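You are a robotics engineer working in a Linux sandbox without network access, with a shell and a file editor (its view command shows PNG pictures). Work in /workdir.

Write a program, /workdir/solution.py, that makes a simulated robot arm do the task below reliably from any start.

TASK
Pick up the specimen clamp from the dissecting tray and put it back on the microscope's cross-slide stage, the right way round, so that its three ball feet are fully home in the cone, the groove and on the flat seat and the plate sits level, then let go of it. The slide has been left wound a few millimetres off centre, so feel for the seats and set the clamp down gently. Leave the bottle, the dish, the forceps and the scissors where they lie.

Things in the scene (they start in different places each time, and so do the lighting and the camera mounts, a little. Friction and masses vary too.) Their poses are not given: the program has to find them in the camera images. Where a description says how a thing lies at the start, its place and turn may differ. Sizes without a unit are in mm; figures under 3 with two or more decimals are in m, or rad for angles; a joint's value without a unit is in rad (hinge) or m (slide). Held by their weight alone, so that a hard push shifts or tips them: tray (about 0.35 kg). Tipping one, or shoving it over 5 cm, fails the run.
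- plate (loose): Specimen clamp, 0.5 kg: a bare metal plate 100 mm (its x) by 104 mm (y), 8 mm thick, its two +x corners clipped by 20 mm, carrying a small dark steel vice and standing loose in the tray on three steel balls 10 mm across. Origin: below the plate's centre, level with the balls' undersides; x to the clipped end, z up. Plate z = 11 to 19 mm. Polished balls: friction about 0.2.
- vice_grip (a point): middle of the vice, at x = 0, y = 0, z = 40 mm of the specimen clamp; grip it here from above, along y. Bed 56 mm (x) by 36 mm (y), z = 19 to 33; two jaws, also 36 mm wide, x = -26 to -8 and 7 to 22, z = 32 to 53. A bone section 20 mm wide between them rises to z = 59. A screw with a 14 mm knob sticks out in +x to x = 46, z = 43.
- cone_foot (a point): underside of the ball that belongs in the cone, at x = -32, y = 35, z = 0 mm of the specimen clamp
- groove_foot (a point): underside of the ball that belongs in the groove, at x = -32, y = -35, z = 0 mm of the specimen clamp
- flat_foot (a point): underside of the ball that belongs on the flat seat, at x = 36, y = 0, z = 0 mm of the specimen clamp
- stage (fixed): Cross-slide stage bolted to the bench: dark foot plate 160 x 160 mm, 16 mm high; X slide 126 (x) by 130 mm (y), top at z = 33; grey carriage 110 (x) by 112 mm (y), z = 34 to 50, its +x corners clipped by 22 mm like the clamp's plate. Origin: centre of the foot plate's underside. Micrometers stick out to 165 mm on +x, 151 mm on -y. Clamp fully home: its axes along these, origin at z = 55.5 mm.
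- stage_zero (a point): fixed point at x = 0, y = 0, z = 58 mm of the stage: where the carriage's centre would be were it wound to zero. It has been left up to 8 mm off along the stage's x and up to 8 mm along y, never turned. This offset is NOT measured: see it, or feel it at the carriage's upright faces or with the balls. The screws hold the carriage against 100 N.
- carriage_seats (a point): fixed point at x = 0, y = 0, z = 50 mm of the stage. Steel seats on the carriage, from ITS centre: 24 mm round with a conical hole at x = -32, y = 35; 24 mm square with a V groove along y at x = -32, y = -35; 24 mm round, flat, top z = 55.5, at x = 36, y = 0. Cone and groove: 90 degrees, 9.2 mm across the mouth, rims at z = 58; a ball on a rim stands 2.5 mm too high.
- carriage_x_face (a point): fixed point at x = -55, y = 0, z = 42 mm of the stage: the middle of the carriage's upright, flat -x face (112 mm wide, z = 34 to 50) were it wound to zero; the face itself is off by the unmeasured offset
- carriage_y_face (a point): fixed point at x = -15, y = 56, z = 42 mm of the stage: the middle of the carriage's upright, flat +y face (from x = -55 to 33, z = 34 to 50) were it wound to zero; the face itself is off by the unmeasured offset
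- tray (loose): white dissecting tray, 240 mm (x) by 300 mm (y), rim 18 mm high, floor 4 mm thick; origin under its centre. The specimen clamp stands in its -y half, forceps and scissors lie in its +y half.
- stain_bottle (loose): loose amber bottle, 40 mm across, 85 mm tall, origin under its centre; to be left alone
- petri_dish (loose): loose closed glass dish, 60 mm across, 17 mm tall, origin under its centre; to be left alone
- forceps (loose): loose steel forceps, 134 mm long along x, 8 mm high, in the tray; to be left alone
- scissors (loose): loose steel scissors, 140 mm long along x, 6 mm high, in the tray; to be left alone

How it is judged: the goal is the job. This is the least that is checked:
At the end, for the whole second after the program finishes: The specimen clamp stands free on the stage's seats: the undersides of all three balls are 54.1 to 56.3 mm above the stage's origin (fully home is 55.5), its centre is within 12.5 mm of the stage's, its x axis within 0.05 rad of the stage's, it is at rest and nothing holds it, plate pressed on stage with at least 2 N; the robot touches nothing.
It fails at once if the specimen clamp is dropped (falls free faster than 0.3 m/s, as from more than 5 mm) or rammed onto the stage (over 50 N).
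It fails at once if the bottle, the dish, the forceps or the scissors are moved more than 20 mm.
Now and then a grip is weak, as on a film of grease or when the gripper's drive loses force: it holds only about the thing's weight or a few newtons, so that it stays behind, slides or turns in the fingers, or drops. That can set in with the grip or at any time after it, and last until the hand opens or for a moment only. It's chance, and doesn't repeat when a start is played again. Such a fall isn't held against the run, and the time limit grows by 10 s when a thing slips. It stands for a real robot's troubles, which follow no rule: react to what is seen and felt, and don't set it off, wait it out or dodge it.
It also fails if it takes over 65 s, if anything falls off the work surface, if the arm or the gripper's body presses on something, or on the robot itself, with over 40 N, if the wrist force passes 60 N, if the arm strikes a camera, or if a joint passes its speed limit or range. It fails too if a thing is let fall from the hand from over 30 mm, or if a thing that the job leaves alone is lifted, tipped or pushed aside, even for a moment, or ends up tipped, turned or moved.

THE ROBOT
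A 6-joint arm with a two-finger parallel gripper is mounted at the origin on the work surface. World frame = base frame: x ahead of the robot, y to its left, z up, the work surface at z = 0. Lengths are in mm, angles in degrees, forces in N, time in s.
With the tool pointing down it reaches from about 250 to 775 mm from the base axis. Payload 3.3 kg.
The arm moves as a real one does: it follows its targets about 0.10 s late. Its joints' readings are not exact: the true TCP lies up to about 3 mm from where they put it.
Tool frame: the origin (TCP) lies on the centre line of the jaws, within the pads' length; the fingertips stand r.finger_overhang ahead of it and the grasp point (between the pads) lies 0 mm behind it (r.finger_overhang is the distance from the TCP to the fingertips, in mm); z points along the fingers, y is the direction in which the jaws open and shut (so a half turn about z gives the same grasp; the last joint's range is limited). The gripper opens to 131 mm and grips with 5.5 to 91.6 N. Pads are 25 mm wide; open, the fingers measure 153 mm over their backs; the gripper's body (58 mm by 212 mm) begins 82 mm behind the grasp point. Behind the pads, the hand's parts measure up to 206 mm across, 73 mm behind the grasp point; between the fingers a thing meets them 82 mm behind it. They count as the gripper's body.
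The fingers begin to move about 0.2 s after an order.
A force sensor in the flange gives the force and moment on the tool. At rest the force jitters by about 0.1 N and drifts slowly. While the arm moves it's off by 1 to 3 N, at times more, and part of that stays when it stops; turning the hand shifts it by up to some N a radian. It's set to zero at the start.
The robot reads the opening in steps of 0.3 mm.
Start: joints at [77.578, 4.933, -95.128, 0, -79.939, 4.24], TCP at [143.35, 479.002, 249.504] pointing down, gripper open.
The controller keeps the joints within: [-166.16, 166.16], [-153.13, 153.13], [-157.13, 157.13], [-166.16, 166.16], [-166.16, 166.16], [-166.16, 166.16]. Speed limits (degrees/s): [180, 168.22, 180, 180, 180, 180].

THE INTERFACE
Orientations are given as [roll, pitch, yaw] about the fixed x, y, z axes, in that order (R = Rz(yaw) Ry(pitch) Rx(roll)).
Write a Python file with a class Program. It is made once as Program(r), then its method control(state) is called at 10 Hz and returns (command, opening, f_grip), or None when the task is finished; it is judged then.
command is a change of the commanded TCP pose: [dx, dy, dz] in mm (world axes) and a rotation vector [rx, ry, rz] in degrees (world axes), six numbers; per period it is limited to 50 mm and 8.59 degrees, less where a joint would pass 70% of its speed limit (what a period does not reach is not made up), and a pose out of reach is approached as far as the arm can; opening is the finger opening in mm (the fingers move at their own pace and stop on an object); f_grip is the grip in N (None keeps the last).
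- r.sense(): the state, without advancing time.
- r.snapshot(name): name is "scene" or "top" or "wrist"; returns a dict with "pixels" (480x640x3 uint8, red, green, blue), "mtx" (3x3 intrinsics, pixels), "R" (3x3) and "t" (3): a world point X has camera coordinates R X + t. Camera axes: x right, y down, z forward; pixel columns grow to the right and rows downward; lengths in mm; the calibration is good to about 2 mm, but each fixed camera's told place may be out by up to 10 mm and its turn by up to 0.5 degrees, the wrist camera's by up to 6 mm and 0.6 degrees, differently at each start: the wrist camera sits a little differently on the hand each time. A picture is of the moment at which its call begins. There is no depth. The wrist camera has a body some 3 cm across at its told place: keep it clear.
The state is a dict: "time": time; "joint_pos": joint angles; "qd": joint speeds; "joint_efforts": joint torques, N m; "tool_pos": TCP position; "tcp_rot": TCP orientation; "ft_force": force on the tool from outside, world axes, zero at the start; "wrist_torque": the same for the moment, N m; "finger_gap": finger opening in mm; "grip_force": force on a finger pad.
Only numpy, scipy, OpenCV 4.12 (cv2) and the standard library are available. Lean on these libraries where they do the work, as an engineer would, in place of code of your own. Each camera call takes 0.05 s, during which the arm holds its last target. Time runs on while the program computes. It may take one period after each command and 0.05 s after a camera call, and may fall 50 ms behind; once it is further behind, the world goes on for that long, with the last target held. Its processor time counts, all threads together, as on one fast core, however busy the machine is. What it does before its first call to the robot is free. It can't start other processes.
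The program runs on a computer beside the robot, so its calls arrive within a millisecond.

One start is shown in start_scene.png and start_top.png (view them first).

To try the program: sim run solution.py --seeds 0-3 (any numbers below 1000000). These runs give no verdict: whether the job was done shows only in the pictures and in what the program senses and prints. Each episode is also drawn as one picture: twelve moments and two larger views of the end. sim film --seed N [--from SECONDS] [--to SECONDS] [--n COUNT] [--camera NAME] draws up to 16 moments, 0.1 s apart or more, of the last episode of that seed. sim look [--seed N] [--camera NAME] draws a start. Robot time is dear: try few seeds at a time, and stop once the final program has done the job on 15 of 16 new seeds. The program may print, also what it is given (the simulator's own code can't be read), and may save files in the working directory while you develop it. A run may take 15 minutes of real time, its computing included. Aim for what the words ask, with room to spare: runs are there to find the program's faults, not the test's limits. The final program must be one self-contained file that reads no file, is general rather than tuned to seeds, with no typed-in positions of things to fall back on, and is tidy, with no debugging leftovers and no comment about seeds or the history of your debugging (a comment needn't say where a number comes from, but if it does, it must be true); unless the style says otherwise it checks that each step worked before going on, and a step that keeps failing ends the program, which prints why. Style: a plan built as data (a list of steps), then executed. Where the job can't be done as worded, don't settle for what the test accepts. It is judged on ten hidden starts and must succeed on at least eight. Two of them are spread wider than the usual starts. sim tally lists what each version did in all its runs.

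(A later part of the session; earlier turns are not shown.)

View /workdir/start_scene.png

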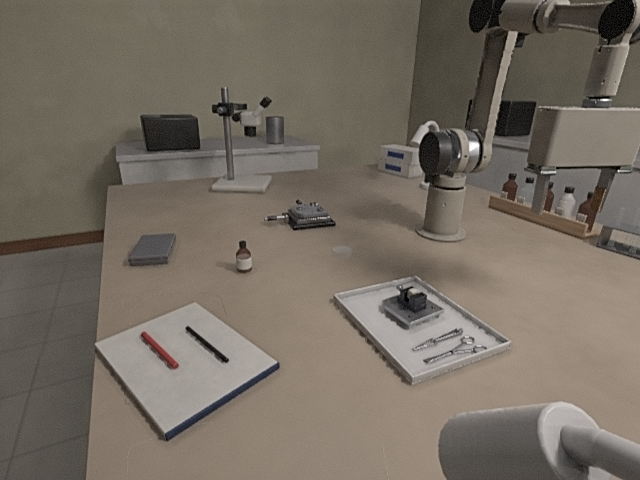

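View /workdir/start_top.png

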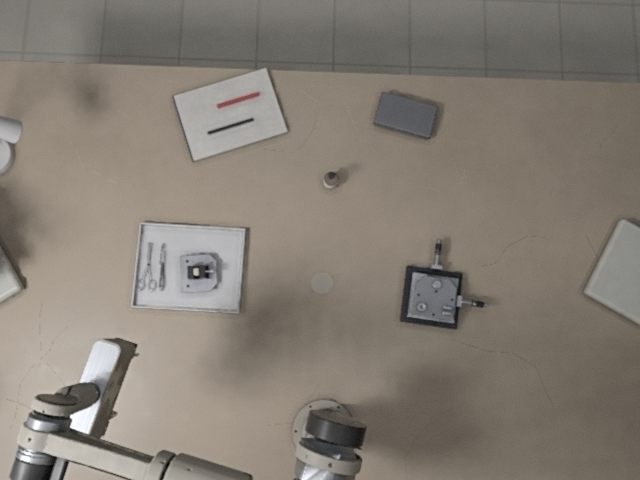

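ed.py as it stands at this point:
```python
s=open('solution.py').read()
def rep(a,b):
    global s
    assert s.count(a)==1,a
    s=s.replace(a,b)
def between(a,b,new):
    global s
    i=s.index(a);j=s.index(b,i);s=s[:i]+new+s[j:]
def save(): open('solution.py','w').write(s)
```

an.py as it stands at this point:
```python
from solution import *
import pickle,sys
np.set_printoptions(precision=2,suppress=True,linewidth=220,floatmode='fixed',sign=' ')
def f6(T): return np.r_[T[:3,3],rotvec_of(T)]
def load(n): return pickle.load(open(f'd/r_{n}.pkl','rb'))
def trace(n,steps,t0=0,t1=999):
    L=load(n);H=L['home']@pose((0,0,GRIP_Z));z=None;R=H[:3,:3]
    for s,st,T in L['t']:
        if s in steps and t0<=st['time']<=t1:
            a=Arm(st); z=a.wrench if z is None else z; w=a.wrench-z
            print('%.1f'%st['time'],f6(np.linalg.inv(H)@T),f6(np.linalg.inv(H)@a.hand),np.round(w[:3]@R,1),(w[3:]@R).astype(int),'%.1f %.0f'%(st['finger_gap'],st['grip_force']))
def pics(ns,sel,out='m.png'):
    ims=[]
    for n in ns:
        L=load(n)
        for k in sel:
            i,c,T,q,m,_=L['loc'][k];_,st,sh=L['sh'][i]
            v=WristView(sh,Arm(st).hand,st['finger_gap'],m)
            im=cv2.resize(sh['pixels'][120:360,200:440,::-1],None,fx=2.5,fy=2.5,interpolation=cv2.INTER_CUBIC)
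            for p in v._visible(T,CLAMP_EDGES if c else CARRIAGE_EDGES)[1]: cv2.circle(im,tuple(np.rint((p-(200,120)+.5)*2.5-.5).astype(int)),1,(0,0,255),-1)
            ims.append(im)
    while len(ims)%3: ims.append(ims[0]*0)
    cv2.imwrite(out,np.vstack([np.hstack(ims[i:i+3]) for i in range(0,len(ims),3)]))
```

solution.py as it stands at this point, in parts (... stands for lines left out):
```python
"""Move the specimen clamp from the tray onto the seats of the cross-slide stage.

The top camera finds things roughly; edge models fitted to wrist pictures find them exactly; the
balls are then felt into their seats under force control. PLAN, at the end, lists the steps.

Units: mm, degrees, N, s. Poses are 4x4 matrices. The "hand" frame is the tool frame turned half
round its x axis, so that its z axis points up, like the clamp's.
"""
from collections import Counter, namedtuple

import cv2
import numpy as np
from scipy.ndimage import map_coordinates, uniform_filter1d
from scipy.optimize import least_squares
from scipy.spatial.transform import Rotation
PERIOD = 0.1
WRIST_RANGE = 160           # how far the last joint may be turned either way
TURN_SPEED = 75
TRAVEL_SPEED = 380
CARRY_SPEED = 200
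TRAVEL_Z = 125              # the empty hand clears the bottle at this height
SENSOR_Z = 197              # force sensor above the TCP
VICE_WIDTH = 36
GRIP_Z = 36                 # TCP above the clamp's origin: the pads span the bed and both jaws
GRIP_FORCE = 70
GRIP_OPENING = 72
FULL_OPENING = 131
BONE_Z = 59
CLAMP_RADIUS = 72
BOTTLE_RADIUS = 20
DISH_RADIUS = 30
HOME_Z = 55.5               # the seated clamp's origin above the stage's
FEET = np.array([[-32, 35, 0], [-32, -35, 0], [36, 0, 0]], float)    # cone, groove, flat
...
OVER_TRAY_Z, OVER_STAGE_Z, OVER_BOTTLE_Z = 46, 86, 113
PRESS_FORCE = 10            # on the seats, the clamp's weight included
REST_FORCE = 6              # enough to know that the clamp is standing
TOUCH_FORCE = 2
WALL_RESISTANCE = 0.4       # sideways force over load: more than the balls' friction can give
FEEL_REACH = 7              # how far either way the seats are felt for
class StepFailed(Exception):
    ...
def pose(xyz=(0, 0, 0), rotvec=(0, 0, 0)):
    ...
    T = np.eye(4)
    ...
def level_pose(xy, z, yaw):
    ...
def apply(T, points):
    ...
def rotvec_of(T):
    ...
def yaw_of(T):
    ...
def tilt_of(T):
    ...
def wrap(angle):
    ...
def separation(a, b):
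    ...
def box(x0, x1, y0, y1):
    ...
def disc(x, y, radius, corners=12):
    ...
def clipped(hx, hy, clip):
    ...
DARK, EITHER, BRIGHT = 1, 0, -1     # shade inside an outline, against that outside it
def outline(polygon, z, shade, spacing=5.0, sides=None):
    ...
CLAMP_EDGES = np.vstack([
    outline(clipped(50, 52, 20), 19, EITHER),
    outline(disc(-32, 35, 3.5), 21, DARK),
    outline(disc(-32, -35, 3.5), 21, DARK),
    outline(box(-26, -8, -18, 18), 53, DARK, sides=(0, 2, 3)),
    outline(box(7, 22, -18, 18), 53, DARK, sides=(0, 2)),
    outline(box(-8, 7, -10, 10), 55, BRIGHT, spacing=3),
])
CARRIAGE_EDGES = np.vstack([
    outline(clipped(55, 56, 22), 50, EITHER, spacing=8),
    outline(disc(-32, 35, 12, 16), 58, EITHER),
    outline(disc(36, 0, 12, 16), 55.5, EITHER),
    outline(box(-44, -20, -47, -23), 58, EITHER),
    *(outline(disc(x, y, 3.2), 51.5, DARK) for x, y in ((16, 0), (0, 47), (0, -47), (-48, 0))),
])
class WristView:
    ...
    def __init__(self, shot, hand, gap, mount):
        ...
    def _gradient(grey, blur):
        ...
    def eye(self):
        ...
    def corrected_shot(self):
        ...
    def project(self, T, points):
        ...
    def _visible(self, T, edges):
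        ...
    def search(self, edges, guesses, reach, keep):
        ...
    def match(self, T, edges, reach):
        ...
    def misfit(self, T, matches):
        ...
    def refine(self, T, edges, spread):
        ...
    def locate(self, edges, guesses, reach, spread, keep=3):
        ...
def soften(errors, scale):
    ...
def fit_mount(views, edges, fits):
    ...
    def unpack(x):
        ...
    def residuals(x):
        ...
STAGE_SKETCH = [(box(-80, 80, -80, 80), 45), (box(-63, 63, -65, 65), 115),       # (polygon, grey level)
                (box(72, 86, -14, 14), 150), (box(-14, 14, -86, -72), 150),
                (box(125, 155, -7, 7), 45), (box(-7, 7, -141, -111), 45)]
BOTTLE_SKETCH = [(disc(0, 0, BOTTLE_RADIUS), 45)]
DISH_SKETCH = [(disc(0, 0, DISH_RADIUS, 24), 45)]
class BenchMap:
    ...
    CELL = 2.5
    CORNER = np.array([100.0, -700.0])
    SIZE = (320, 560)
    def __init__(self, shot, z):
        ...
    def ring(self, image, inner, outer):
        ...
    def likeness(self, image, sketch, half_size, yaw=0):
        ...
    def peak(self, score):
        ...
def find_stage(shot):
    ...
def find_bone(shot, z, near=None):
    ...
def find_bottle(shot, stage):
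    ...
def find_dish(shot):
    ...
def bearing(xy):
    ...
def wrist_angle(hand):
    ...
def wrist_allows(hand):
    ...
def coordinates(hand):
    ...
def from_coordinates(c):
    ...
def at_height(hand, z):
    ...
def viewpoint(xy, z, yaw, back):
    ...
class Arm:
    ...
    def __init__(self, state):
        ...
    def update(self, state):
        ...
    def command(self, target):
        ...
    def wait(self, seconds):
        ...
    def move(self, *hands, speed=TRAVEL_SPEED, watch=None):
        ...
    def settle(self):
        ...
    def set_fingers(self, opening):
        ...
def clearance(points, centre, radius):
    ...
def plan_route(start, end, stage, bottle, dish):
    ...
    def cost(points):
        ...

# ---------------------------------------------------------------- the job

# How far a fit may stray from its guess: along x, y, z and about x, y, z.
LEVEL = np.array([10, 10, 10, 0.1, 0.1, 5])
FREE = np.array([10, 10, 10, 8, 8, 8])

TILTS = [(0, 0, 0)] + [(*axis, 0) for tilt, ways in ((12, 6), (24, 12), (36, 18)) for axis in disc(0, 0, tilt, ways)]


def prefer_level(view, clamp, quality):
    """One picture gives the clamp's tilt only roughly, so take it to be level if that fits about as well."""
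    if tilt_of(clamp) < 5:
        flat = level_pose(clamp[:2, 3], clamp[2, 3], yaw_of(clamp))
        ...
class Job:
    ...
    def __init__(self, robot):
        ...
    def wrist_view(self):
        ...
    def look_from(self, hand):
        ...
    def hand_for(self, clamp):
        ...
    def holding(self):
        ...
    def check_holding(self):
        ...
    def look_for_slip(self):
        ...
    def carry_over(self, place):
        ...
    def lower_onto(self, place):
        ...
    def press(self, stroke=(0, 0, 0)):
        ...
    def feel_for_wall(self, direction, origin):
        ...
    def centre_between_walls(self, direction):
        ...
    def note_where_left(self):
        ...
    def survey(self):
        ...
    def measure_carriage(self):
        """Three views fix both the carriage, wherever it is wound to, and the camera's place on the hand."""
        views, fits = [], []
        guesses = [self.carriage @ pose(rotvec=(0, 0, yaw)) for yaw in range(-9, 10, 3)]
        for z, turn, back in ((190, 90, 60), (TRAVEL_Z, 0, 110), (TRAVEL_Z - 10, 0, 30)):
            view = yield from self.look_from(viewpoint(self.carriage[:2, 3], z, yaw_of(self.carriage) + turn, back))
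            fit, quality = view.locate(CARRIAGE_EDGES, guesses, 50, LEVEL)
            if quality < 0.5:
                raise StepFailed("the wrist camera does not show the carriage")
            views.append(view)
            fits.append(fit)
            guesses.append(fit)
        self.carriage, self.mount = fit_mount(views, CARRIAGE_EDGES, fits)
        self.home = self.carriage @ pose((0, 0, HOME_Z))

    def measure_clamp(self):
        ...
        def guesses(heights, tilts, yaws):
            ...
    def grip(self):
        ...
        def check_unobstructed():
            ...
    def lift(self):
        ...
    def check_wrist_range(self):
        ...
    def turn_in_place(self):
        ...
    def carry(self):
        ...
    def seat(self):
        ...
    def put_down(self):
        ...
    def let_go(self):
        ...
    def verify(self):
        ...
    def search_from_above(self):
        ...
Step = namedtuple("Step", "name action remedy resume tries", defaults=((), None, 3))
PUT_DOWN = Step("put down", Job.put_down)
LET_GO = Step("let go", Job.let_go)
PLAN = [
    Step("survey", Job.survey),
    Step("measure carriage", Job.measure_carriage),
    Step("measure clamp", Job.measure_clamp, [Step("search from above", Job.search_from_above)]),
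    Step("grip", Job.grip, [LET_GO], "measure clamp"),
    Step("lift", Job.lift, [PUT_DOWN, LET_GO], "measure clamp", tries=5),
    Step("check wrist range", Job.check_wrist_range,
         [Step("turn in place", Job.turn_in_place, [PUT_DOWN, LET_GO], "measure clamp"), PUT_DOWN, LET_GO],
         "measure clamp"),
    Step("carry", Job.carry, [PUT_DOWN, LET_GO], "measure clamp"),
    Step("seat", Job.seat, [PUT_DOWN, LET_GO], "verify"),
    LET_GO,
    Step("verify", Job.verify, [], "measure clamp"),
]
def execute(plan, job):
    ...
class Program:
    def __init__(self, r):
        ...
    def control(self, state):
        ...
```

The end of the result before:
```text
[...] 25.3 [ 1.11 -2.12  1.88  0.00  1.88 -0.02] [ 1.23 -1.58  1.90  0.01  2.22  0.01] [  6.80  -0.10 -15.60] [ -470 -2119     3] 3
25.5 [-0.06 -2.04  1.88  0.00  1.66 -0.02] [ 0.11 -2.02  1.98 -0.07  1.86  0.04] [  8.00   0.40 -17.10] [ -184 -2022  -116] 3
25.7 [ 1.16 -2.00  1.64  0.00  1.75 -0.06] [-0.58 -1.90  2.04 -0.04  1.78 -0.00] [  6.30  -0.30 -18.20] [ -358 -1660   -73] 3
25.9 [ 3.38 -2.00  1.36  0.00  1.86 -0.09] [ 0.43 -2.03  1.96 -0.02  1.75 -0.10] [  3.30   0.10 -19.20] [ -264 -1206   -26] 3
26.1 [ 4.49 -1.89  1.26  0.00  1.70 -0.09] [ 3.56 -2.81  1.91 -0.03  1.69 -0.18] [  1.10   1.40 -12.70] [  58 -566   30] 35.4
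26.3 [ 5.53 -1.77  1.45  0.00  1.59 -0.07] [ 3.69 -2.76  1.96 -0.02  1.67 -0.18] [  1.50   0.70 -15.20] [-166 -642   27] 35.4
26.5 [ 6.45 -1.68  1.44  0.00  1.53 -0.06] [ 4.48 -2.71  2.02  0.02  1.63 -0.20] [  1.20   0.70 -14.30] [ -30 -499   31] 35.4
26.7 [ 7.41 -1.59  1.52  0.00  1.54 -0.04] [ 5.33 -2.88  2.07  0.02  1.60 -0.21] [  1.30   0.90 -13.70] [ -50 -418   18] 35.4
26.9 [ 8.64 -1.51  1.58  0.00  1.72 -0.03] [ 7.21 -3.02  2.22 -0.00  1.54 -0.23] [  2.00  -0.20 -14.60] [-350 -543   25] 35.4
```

```bash
cd /workdir; python3 - <<'E'
from ed import *
rep("if quality < 0.5:\n                raise","if quality < 0.6:\n                raise")
rep("TILTS = [(0","# Tilts, as rotation vectors, at which a fallen clamp is looked for.\nTILTS = [(0")
rep("Units: mm, degrees, N, s.","Units: mm, degrees, N, N mm, s.")
rep(''' The "hand" frame is the tool frame turned half
round''',''' The "hand" frame is the tool frame turned
half round''')
save()
E
sed -n '/^# -* geometry/,/^# -* the job/p' solution.py | sed -n '1,125p;215,250p'; python3 -m pyflakes solution.py; sim run solution.py --seeds 100-105
```

```text
# ---------------------------------------------------------------- geometry

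def pose(xyz=(0, 0, 0), rotvec=(0, 0, 0)):
    """4x4 transform from a position and a rotation vector."""
    T = np.eye(4)
    T[:3, :3] = cv2.Rodrigues(np.radians(np.array(rotvec, float)))[0]
    T[:3, 3] = xyz
    return T


def level_pose(xy, z, yaw):
    return pose((xy[0], xy[1], z), (0, 0, yaw))


def apply(T, points):
    return points @ T[:3, :3].T + T[:3, 3]


def rotvec_of(T):
    return Rotation.from_matrix(T[:3, :3]).as_rotvec(degrees=True)


def yaw_of(T):
    return np.degrees(np.arctan2(T[1, 0], T[0, 0]))


def tilt_of(T):
    return np.degrees(np.arccos(np.clip(T[2, 2], -1, 1)))


def wrap(angle):
    return (angle + 180) % 360 - 180


def separation(a, b):
    """How far apart two poses are, at the farthest of the clamp's three feet."""
    return np.linalg.norm(apply(a, FEET) - apply(b, FEET), axis=1).max()


def box(x0, x1, y0, y1):
    return np.array([[x0, y0], [x1, y0], [x1, y1], [x0, y1]], float)


def disc(x, y, radius, corners=12):
    a = np.arange(corners) * 2 * np.pi / corners
    return np.c_[np.cos(a), np.sin(a)] * radius / np.cos(np.pi / corners) + (x, y)


def clipped(hx, hy, clip):
    """Rectangle of the given half sizes with its two +x corners clipped."""
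    return np.array([[-hx, -hy], [hx - clip, -hy], [hx, clip - hy],
                     [hx, hy - clip], [hx - clip, hy], [-hx, hy]], float)


# ---------------------------------------------------------------- edge models for the wrist camera

DARK, EITHER, BRIGHT = 1, 0, -1     # shade inside an outline, against that outside it


def outline(polygon, z, shade, spacing=5.0, sides=None):
    """Rows (point, outward normal, shade) along the sides of an anticlockwise polygon."""
    rows = []
    for i in sides or range(len(polygon)):
        start, side = polygon[i], polygon[(i + 1) % len(polygon)] - polygon[i]
        length = np.linalg.norm(side)
        pieces = max(1, int(length / spacing))
        rows += [[*(start + side * (k + 0.5) / pieces), z, side[1] / length, -side[0] / length, 0, shade]
                 for k in range(pieces)]
    return np.array(rows)


CLAMP_EDGES = np.vstack([
    outline(clipped(50, 52, 20), 19, EITHER),
    outline(disc(-32, 35, 3.5), 21, DARK),
    outline(disc(-32, -35, 3.5), 21, DARK),
    outline(box(-26, -8, -18, 18), 53, DARK, sides=(0, 2, 3)),
    outline(box(7, 22, -18, 18), 53, DARK, sides=(0, 2)),
    outline(box(-8, 7, -10, 10), 55, BRIGHT, spacing=3),
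])
CARRIAGE_EDGES = np.vstack([
    outline(clipped(55, 56, 22), 50, EITHER, spacing=8),
    outline(disc(-32, 35, 12, 16), 58, EITHER),
    outline(disc(36, 0, 12, 16), 55.5, EITHER),
    outline(box(-44, -20, -47, -23), 58, EITHER),
    *(outline(disc(x, y, 3.2), 51.5, DARK) for x, y in ((16, 0), (0, 47), (0, -47), (-48, 0))),
])


class WristView:
    """One wrist picture, to which edge models are fitted."""

    def __init__(self, shot, hand, gap, mount):
        self.pixels, self.intrinsics = shot["pixels"], shot["mtx"]
        self.hand, self.gap, self.mount = hand, gap, mount
        self.told = np.eye(4)
        self.told[:3, :3], self.told[:3, 3] = shot["R"], shot["t"]
        grey = shot["pixels"].astype(np.float32).mean(axis=2)
        brightness = cv2.GaussianBlur(grey, (0, 0), 6) + 20
        self.fine = self._gradient(grey, 0.7) / brightness
        coarse = self._gradient(grey, 1.8) / brightness
        self.coarse = coarse / (np.hypot(*coarse) + 0.015)

    @staticmethod
    def _gradient(grey, blur):
        smooth = cv2.GaussianBlur(grey, (0, 0), blur)
        return np.array([cv2.Sobel(smooth, -1, 1, 0), cv2.Sobel(smooth, -1, 0, 1)]) / 8

    def eye(self):
        return np.linalg.inv(self.mount @ self.told)[:3, 3]

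    def corrected_shot(self):
        camera = self.mount @ self.told
        return {"pixels": self.pixels, "mtx": self.intrinsics, "R": camera[:3, :3], "t": camera[:3, 3]}

    def project(self, T, points):
        p = apply(self.mount @ self.told @ T, points) @ self.intrinsics.T
        return p[:, :2] / p[:, 2:]

    def _visible(self, T, edges):
        """The edges that the hand does not hide, their pixels and their normals in the picture."""
        to_hand = np.linalg.inv(self.hand)
        points = apply(to_hand @ T, edges[:, :3])
        eye = apply(to_hand, self.eye())
        x, y, z = (points + np.linspace(0, 0.8, 40)[:, None, None] * (eye - points)).T
        body = (abs(x) < 22) & (z > np.where(abs(y) < self.gap / 2, 82, 70))
                (box(72, 86, -14, 14), 150), (box(-14, 14, -86, -72), 150),
                (box(125, 155, -7, 7), 45), (box(-7, 7, -141, -111), 45)]
BOTTLE_SKETCH = [(disc(0, 0, BOTTLE_RADIUS), 45)]
DISH_SKETCH = [(disc(0, 0, DISH_RADIUS, 24), 45)]


class BenchMap:
    """A picture, laid out on the level plane at height z over the arm's reach."""

    CELL = 2.5
    CORNER = np.array([100.0, -700.0])
    SIZE = (320, 560)

    def __init__(self, shot, z):
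        plane = np.array([[self.CELL, 0, self.CORNER[0]], [0, self.CELL, self.CORNER[1]], [0, 0, z]])
        warp = shot["mtx"] @ (shot["R"] @ plane + np.outer(shot["t"], (0, 0, 1)))
        rgb = cv2.warpPerspective(shot["pixels"].astype(np.float32), warp, self.SIZE,
                                  flags=cv2.WARP_INVERSE_MAP | cv2.INTER_LINEAR, borderMode=cv2.BORDER_REPLICATE)
        red, green, blue = cv2.split(np.log(rgb + 5))
        self.grey, self.warmth, self.redness = np.log(rgb.mean(axis=2) + 10), red - blue, red - green
        self.places = self.CORNER + self.CELL * np.indices(self.SIZE).T

    def ring(self, image, inner, outer):
        """Mean of the image over a ring round each cell."""
        n = int(outer / self.CELL)
        distance = np.hypot(*np.mgrid[-n:n + 1, -n:n + 1]) * self.CELL
        kernel = ((distance >= inner) & (distance <= outer)).astype(np.float32)
        return cv2.filter2D(image, -1, kernel / kernel.sum())

    def likeness(self, image, sketch, half_size, yaw=0):
        """Correlation of the image round each cell with a sketch drawn on a mid-grey ground."""
        n, fine = int(half_size / self.CELL), 4
        canvas = np.full(((2 * n + 1) * fine,) * 2, 125, np.float32)
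        for polygon, level in sketch:
            corners = (polygon @ pose(rotvec=(0, 0, yaw))[:2, :2].T / self.CELL + n + 0.5) * fine - 0.5
            cv2.fillPoly(canvas, [np.rint(corners).astype(np.int32)], level)
seed 100: ran (31.59 s, 0.29 s of it while the program computed)
  peaks (forces smoothed over 0.04 s; joint_speed as a share of its limit): {'wrist_N': 23.48, 'joint_speed': 0.44}
  printed:
    The clamp is home: its balls are seen within 0.1 mm of their seats.
seed 101: ran (29.28 s, 0.28 s of it while the program computed)
  peaks (forces smoothed over 0.04 s; joint_speed as a share of its limit): {'wrist_N': 22.04, 'joint_speed': 0.43}
  printed:
    The clamp is home: its balls are seen within 0.4 mm of their seats.
seed 102: ran (41.8 s, 0.3 s of it while the program computed)
  peaks (forces smoothed over 0.04 s; joint_speed as a share of its limit): {'wrist_N': 22.52, 'joint_speed': 0.43}
  printed:
    Step 'check wrist range' failed: held this way round, the wrist cannot turn the clamp to suit the stage. Recovering.
    Step 'seat' failed: the seats do not carry the clamp. Recovering.
    The clamp is home: its balls are seen within 0.5 mm of their seats.
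seed 103: ran (31.02 s, 0.32 s of it while the program computed)
  peaks (forces smoothed over 0.04 s; joint_speed as a share of its limit): {'wrist_N': 24.07, 'joint_speed': 0.43}
  printed:
    The clamp is home: its balls are seen within 0.6 mm of their seats.
seed 104: ran (29.45 s, 0.35 s of it while the program computed)
  peaks (forces smoothed over 0.04 s; joint_speed as a share of its limit): {'wrist_N': 19.0, 'joint_speed': 0.43}
  printed:
    The clamp is home: its balls are seen within 1.4 mm of their seats.
seed 105: ran (28.28 s, 0.28 s of it while the program computed)
  peaks (forces smoothed over 0.04 s; joint_speed as a share of its limit): {'wrist_N': 19.24, 'joint_speed': 0.5}
  printed:
    The clamp is home: its balls are seen within 0.2 mm of their seats.
seed 100 drawn, picture: /workdir/pics/film_27_100.png
seed 101 drawn, picture: /workdir/pics/film_27_101.png
seed 102 drawn, picture: /workdir/pics/film_27_102.png
seed 103 drawn, picture: /workdir/pics/film_27_103.png
seed 104 drawn, picture: /workdir/pics/film_27_104.png
seed 105 drawn, picture: /workdir/pics/film_27_105.png
6 run
```

```bash
cd /workdir; cp pics/film_27_104.png a104.png; cat solution.py harness.txt > dev.py; sim run dev.py --seeds 104 | tee o.txt | cut -c1-190; n=$(grep -o 'r_[0-9]*' o.txt | cut -c3-); python3 -c "
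from an import *
trace($n,['seat','let go'],22,26.6); pics([$n],[1,2,-1])" | cut -c1-120
```

View /workdir/m.png

View /workdir/a104.png

```text
seed 104: ran (28.97 s, 0.27 s of it while the program computed)
  peaks (forces smoothed over 0.04 s; joint_speed as a share of its limit): {'wrist_N': 18.79, 'joint_speed': 0.43}
  printed:
    0.0 survey
       bottle [662.5 -20. ] dish [417.5   0. ]
    0.4 measure carriage
        loc q0.88 w [ 641.85 -294.17   -0.34] tilt 0.0 hand [  55.81  -13.   -190.84   -0.03    0.03  -93.36]
        loc q0.81 w [ 639.41 -292.51   -0.62] tilt 0.0 hand [ 120.06   -3.36 -126.14   -0.04    0.04   -3.3 ]
        loc q0.79 w [ 639.36 -291.81   -1.43] tilt 0.0 hand [  40.21   -2.92 -116.86   -0.03    0.07   -3.43]
    7.6 measure clamp
        loc q0.77 w [584.49 224.56   4.97] tilt 1.0 hand [  62.57   -0.48 -120.59    0.9     0.49  -34.5 ]
        loc q0.73 w [584.37 223.83   3.27] tilt 0.0 hand [  62.61   -1.22 -122.28   -0.01    0.06  -34.31]
    9.8 grip
        loc q0.83 w [583.62 223.68   1.85] tilt 0.4 hand [  29.71   -0.79 -112.63   -0.4     0.14   -0.26]
        loc q0.80 w [583.77 223.72   1.88] tilt 0.0 hand [  29.79   -0.66 -112.6     0.01    0.04   -0.25]
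    13.7 lift
    14.7 check wrist range
    14.7 carry
       slipped False
    18.4 seat
       peak load 23 at [-0.21 -2.12 -1.08  0.1   0.86 -0.13]
    24.7 let go
    26.1 verify
        loc q0.87 w [ 641.59 -293.5    55.86] tilt 0.0 hand [ 30.35  -1.72 -84.5    0.     0.06  -0.07] home [ 0.29 -1.5   0.51  0.02  0.02 -0.08]
    The clamp is home: its balls are seen within 1.5 mm of their seats.
    end d/r_54678.pkl mount [-0.03  2.15  1.18  0.08  0.04  0.45] max j6 104
seed 104 drawn, picture: /workdir/pics/film_28_104.png
1 run
22.0 [-0.00  0.00 -2.04 -0.00  0.00 -0.00] [ 0.12  0.31 -1.07 -0.00 -0.06  0.01] [ 0.00  0.00  0.00] [ 0  0  0] 35.4 70
22.1 [-0.00  0.00 -2.19 -0.00  0.00 -0.00] [ 0.12  0.29 -1.24 -0.00 -0.06  0.01] [-0.70 -0.50  1.40] [-74 166  10] 35.4 
22.2 [-0.00  0.00 -2.34 -0.00  0.00 -0.00] [ 0.18  0.29 -1.26 -0.01 -0.07  0.01] [-0.90 -0.90  2.60] [-145  290   26] 35
22.3 [-0.00  0.00 -2.49 -0.00  0.00 -0.00] [ 0.16  0.26 -1.34 -0.01 -0.07  0.01] [-1.50 -0.90  4.20] [-166  423   31] 35
22.4 [ 0.29 -0.10 -2.64 -0.00  0.09  0.01] [ 0.13  0.27 -1.50 -0.01 -0.06  0.01] [-1.80 -1.60 11.20] [-315  495   47] 35
22.5 [ 0.86 -0.22 -2.49 -0.00  0.16  0.03] [ 0.22  0.19 -1.68 -0.01 -0.04  0.01] [-8.00 -1.80 20.40] [-265 1913  105] 35
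22.6 [ 1.14 -0.34 -2.19 -0.00  0.17  0.06] [ 0.27  0.17 -1.73 -0.00  0.04  0.01] [-8.90 -1.60 20.00] [-251 2053  129] 35
22.7 [ 1.34 -0.44 -1.89 -0.00  0.14  0.09] [ 0.32  0.20 -1.71  0.01  0.10  0.03] [-9.50 -1.10 19.50] [-259 2139   93] 35
22.8 [ 0.73 -0.52 -1.58 -0.00  0.09  0.12] [ 0.34  0.19 -1.68  0.01  0.10  0.07] [-9.10 -1.20 19.10] [-263 2097   34] 35
22.9 [-0.17 -0.61 -1.28 -0.00  0.07  0.13] [ 0.34  0.17 -1.68  0.01  0.10  0.10] [-9.00 -1.30 19.00] [-246 2076  -14] 35
23.0 [-1.37 -0.71 -0.97 -0.00  0.05  0.13] [ 0.20  0.20 -1.71  0.01  0.10  0.12] [-1.60 -2.20 18.40] [-525  430  -48] 35
23.1 [-2.41 -0.86 -0.67 -0.00  0.06  0.13] [ 0.06  0.20 -1.64 -0.01 -0.03  0.14] [ 1.40 -2.60 14.90] [-649 -199  -63] 35
23.2 [-3.12 -1.03 -0.38 -0.00  0.13  0.12] [-0.17  0.19 -1.58 -0.03 -0.12  0.15] [ 5.00 -4.10 11.20] [ -828 -1065  -128]
23.3 [-3.42 -1.26 -0.24 -0.00  0.21  0.10] [-0.29  0.16 -1.54 -0.04 -0.14  0.15] [ 6.70 -4.30  9.60] [ -856 -1404  -150]
23.4 [-2.28 -1.50 -0.16  0.00  0.32  0.07] [-0.29  0.15 -1.55 -0.04 -0.14  0.15] [ 6.60 -3.90  9.40] [ -792 -1399  -159]
23.5 [-1.17 -1.72 -0.09  0.00  0.41  0.04] [-0.26  0.16 -1.39 -0.03 -0.09  0.15] [ 3.90 -2.90  3.00] [-710 -888  -75] 35
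23.6 [-0.18 -1.90 -0.28  0.00  0.48  0.03] [-0.12  0.18 -1.51 -0.00  0.13  0.15] [ 1.60 -2.40  3.60] [-621 -509  -46] 35
23.7 [-0.13 -2.36 -0.43  0.00  0.47  0.02] [ 0.03  0.19 -1.44  0.02  0.34  0.15] [ 0.50 -1.50  3.10] [-361 -248  -45] 35
23.8 [-0.11 -3.09 -0.60  0.00  0.46  0.02] [ 0.04  0.15 -1.39  0.04  0.41  0.14] [ 0.50  0.80  1.50] [ 151 -322  -39] 35
23.9 [-0.12 -4.02 -0.83  0.00  0.42  0.02] [-0.05 -0.51 -1.29  0.04  0.41  0.16] [ 1.00  3.30  1.50] [ 633 -366  -78] 35
24.0 [-0.07 -4.57 -1.06  0.00  0.42  0.02] [ 0.03 -1.56 -1.04  0.05  0.38  0.12] [ 1.10  6.80  2.20] [1681 -155 -234] 35
24.1 [ 0.03 -3.70 -1.29  0.00  0.53  0.00] [ 0.05 -2.09 -0.76  0.06  0.40  0.09] [ 0.60  5.60  2.80] [1559 -114 -229] 35
24.2 [ 0.10 -2.88 -1.49  0.00  0.60 -0.02] [ 0.15 -2.13 -0.81  0.07  0.47  0.09] [ 0.50  5.20  3.90] [1425  -19 -185] 35
24.3 [ 0.18 -2.74 -1.64  0.00  0.71 -0.04] [ 0.17 -2.14 -0.92  0.08  0.56  0.01] [-0.10  4.30  5.20] [1299   92 -149] 35
24.4 [ 0.23 -2.63 -1.74  0.00  0.79 -0.05] [ 0.21 -2.18 -0.98  0.08  0.65 -0.05] [-0.60  4.80  6.80] [1308  218 -116] 35
24.5 [ 0.25 -2.50 -1.78  0.00  0.86 -0.05] [ 0.28 -2.17 -1.04  0.10  0.73 -0.09] [-0.80  5.30  7.70] [1387  293 -100] 35
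24.6 [ 0.27 -2.35 -1.78  0.00  0.94 -0.05] [ 0.33 -2.14 -1.04  0.10  0.79 -0.11] [-1.10  5.50  8.20] [1487  278 -105] 35
24.7 [ 0.24 -2.20 -1.76  0.00  0.97 -0.05] [ 0.33 -2.19 -1.08  0.10  0.86 -0.13] [-0.90  6.70  8.90] [1736  260 -113] 35
24.8 [ 0.24 -2.20 -1.76  0.00  0.97 -0.05] [ 0.36 -2.21 -1.04  0.10  0.89 -0.14] [-0.90  6.40  8.80] [1687  233 -118] 35
24.9 [ 0.24 -2.20 -1.76  0.00  0.97 -0.05] [ 0.34 -2.22 -1.05  0.10  0.89 -0.14] [-0.70  6.40  8.50] [1680  214 -110] 35
25.0 [ 0.24 -2.20 -1.76  0.00  0.97 -0.05] [ 0.21 -3.53 -1.18 -0.11  0.93 -0.08] [ 0.60  1.10  3.60] [ 151 -194  -51] 49
25.1 [ 0.24 -2.20 -1.76  0.00  0.97 -0.05] [ 0.14 -3.65 -1.39 -0.12  0.95 -0.08] [ 0.40  1.40  3.50] [ 184 -187  -57] 68
25.2 [ 0.24 -2.20 -1.76  0.00  0.97 -0.05] [ 0.14 -3.61 -1.41 -0.12  0.95 -0.09] [ 0.10  1.50  3.60] [ 191 -193  -57] 71
25.3 [ 0.24 -2.20 -1.76  0.00  0.97 -0.05] [ 0.13 -3.63 -1.40 -0.12  0.95 -0.09] [ 0.10  1.60  3.60] [ 195 -188  -58] 72
25.4 [ 0.24 -2.20 -1.76  0.00  0.97 -0.05] [ 0.13 -3.63 -1.40 -0.12  0.95 -0.09] [ 0.10  1.50  3.70] [ 200 -190  -68] 72
25.5 [ 0.29 -2.20  1.24  0.00  0.97 -0.05] [ 0.13 -3.65 -1.38 -0.12  0.95 -0.09] [ 0.40  1.90  3.50] [ 193 -228  -60] 72
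25.6 [ 0.40 -2.20  7.24  0.00  0.97 -0.05] [-0.91 -3.49 -0.42 -0.09  1.18 -0.09] [ 0.10  1.20  2.40] [ 202 -191  -46] 72
25.7 [ 0.53 -2.20 15.24  0.00  0.97 -0.05] [-1.23 -3.49  4.32 -0.08  1.33 -0.10] [-0.90  1.40  1.10] [ 211 -213  -50] 72
25.8 [ 0.67 -2.20 23.24  0.00  0.97 -0.05] [-0.38 -3.58 13.81 -0.10  1.18 -0.10] [-0.30  1.10  2.80] [ 201 -208  -48] 72
25.9 [ 0.80 -2.20 31.24  0.00  0.97 -0.05] [ 0.61 -3.34 24.07 -0.12  0.99 -0.07] [ 0.40  1.30  3.00] [ 204 -212  -50] 72
26.0 [ 0.89 -2.20 36.24  0.00  0.97 -0.05] [ 1.13 -2.92 32.54 -0.11  0.89 -0.06] [ 0.90  0.50  3.20] [ 215 -209  -39] 72
26.1 [ 0.92 -2.20 38.24  0.00  0.97 -0.05] [ 1.40 -2.46 37.46 -0.07  0.84 -0.06] [ 0.40  1.30  3.80] [ 209 -211  -50] 72
```

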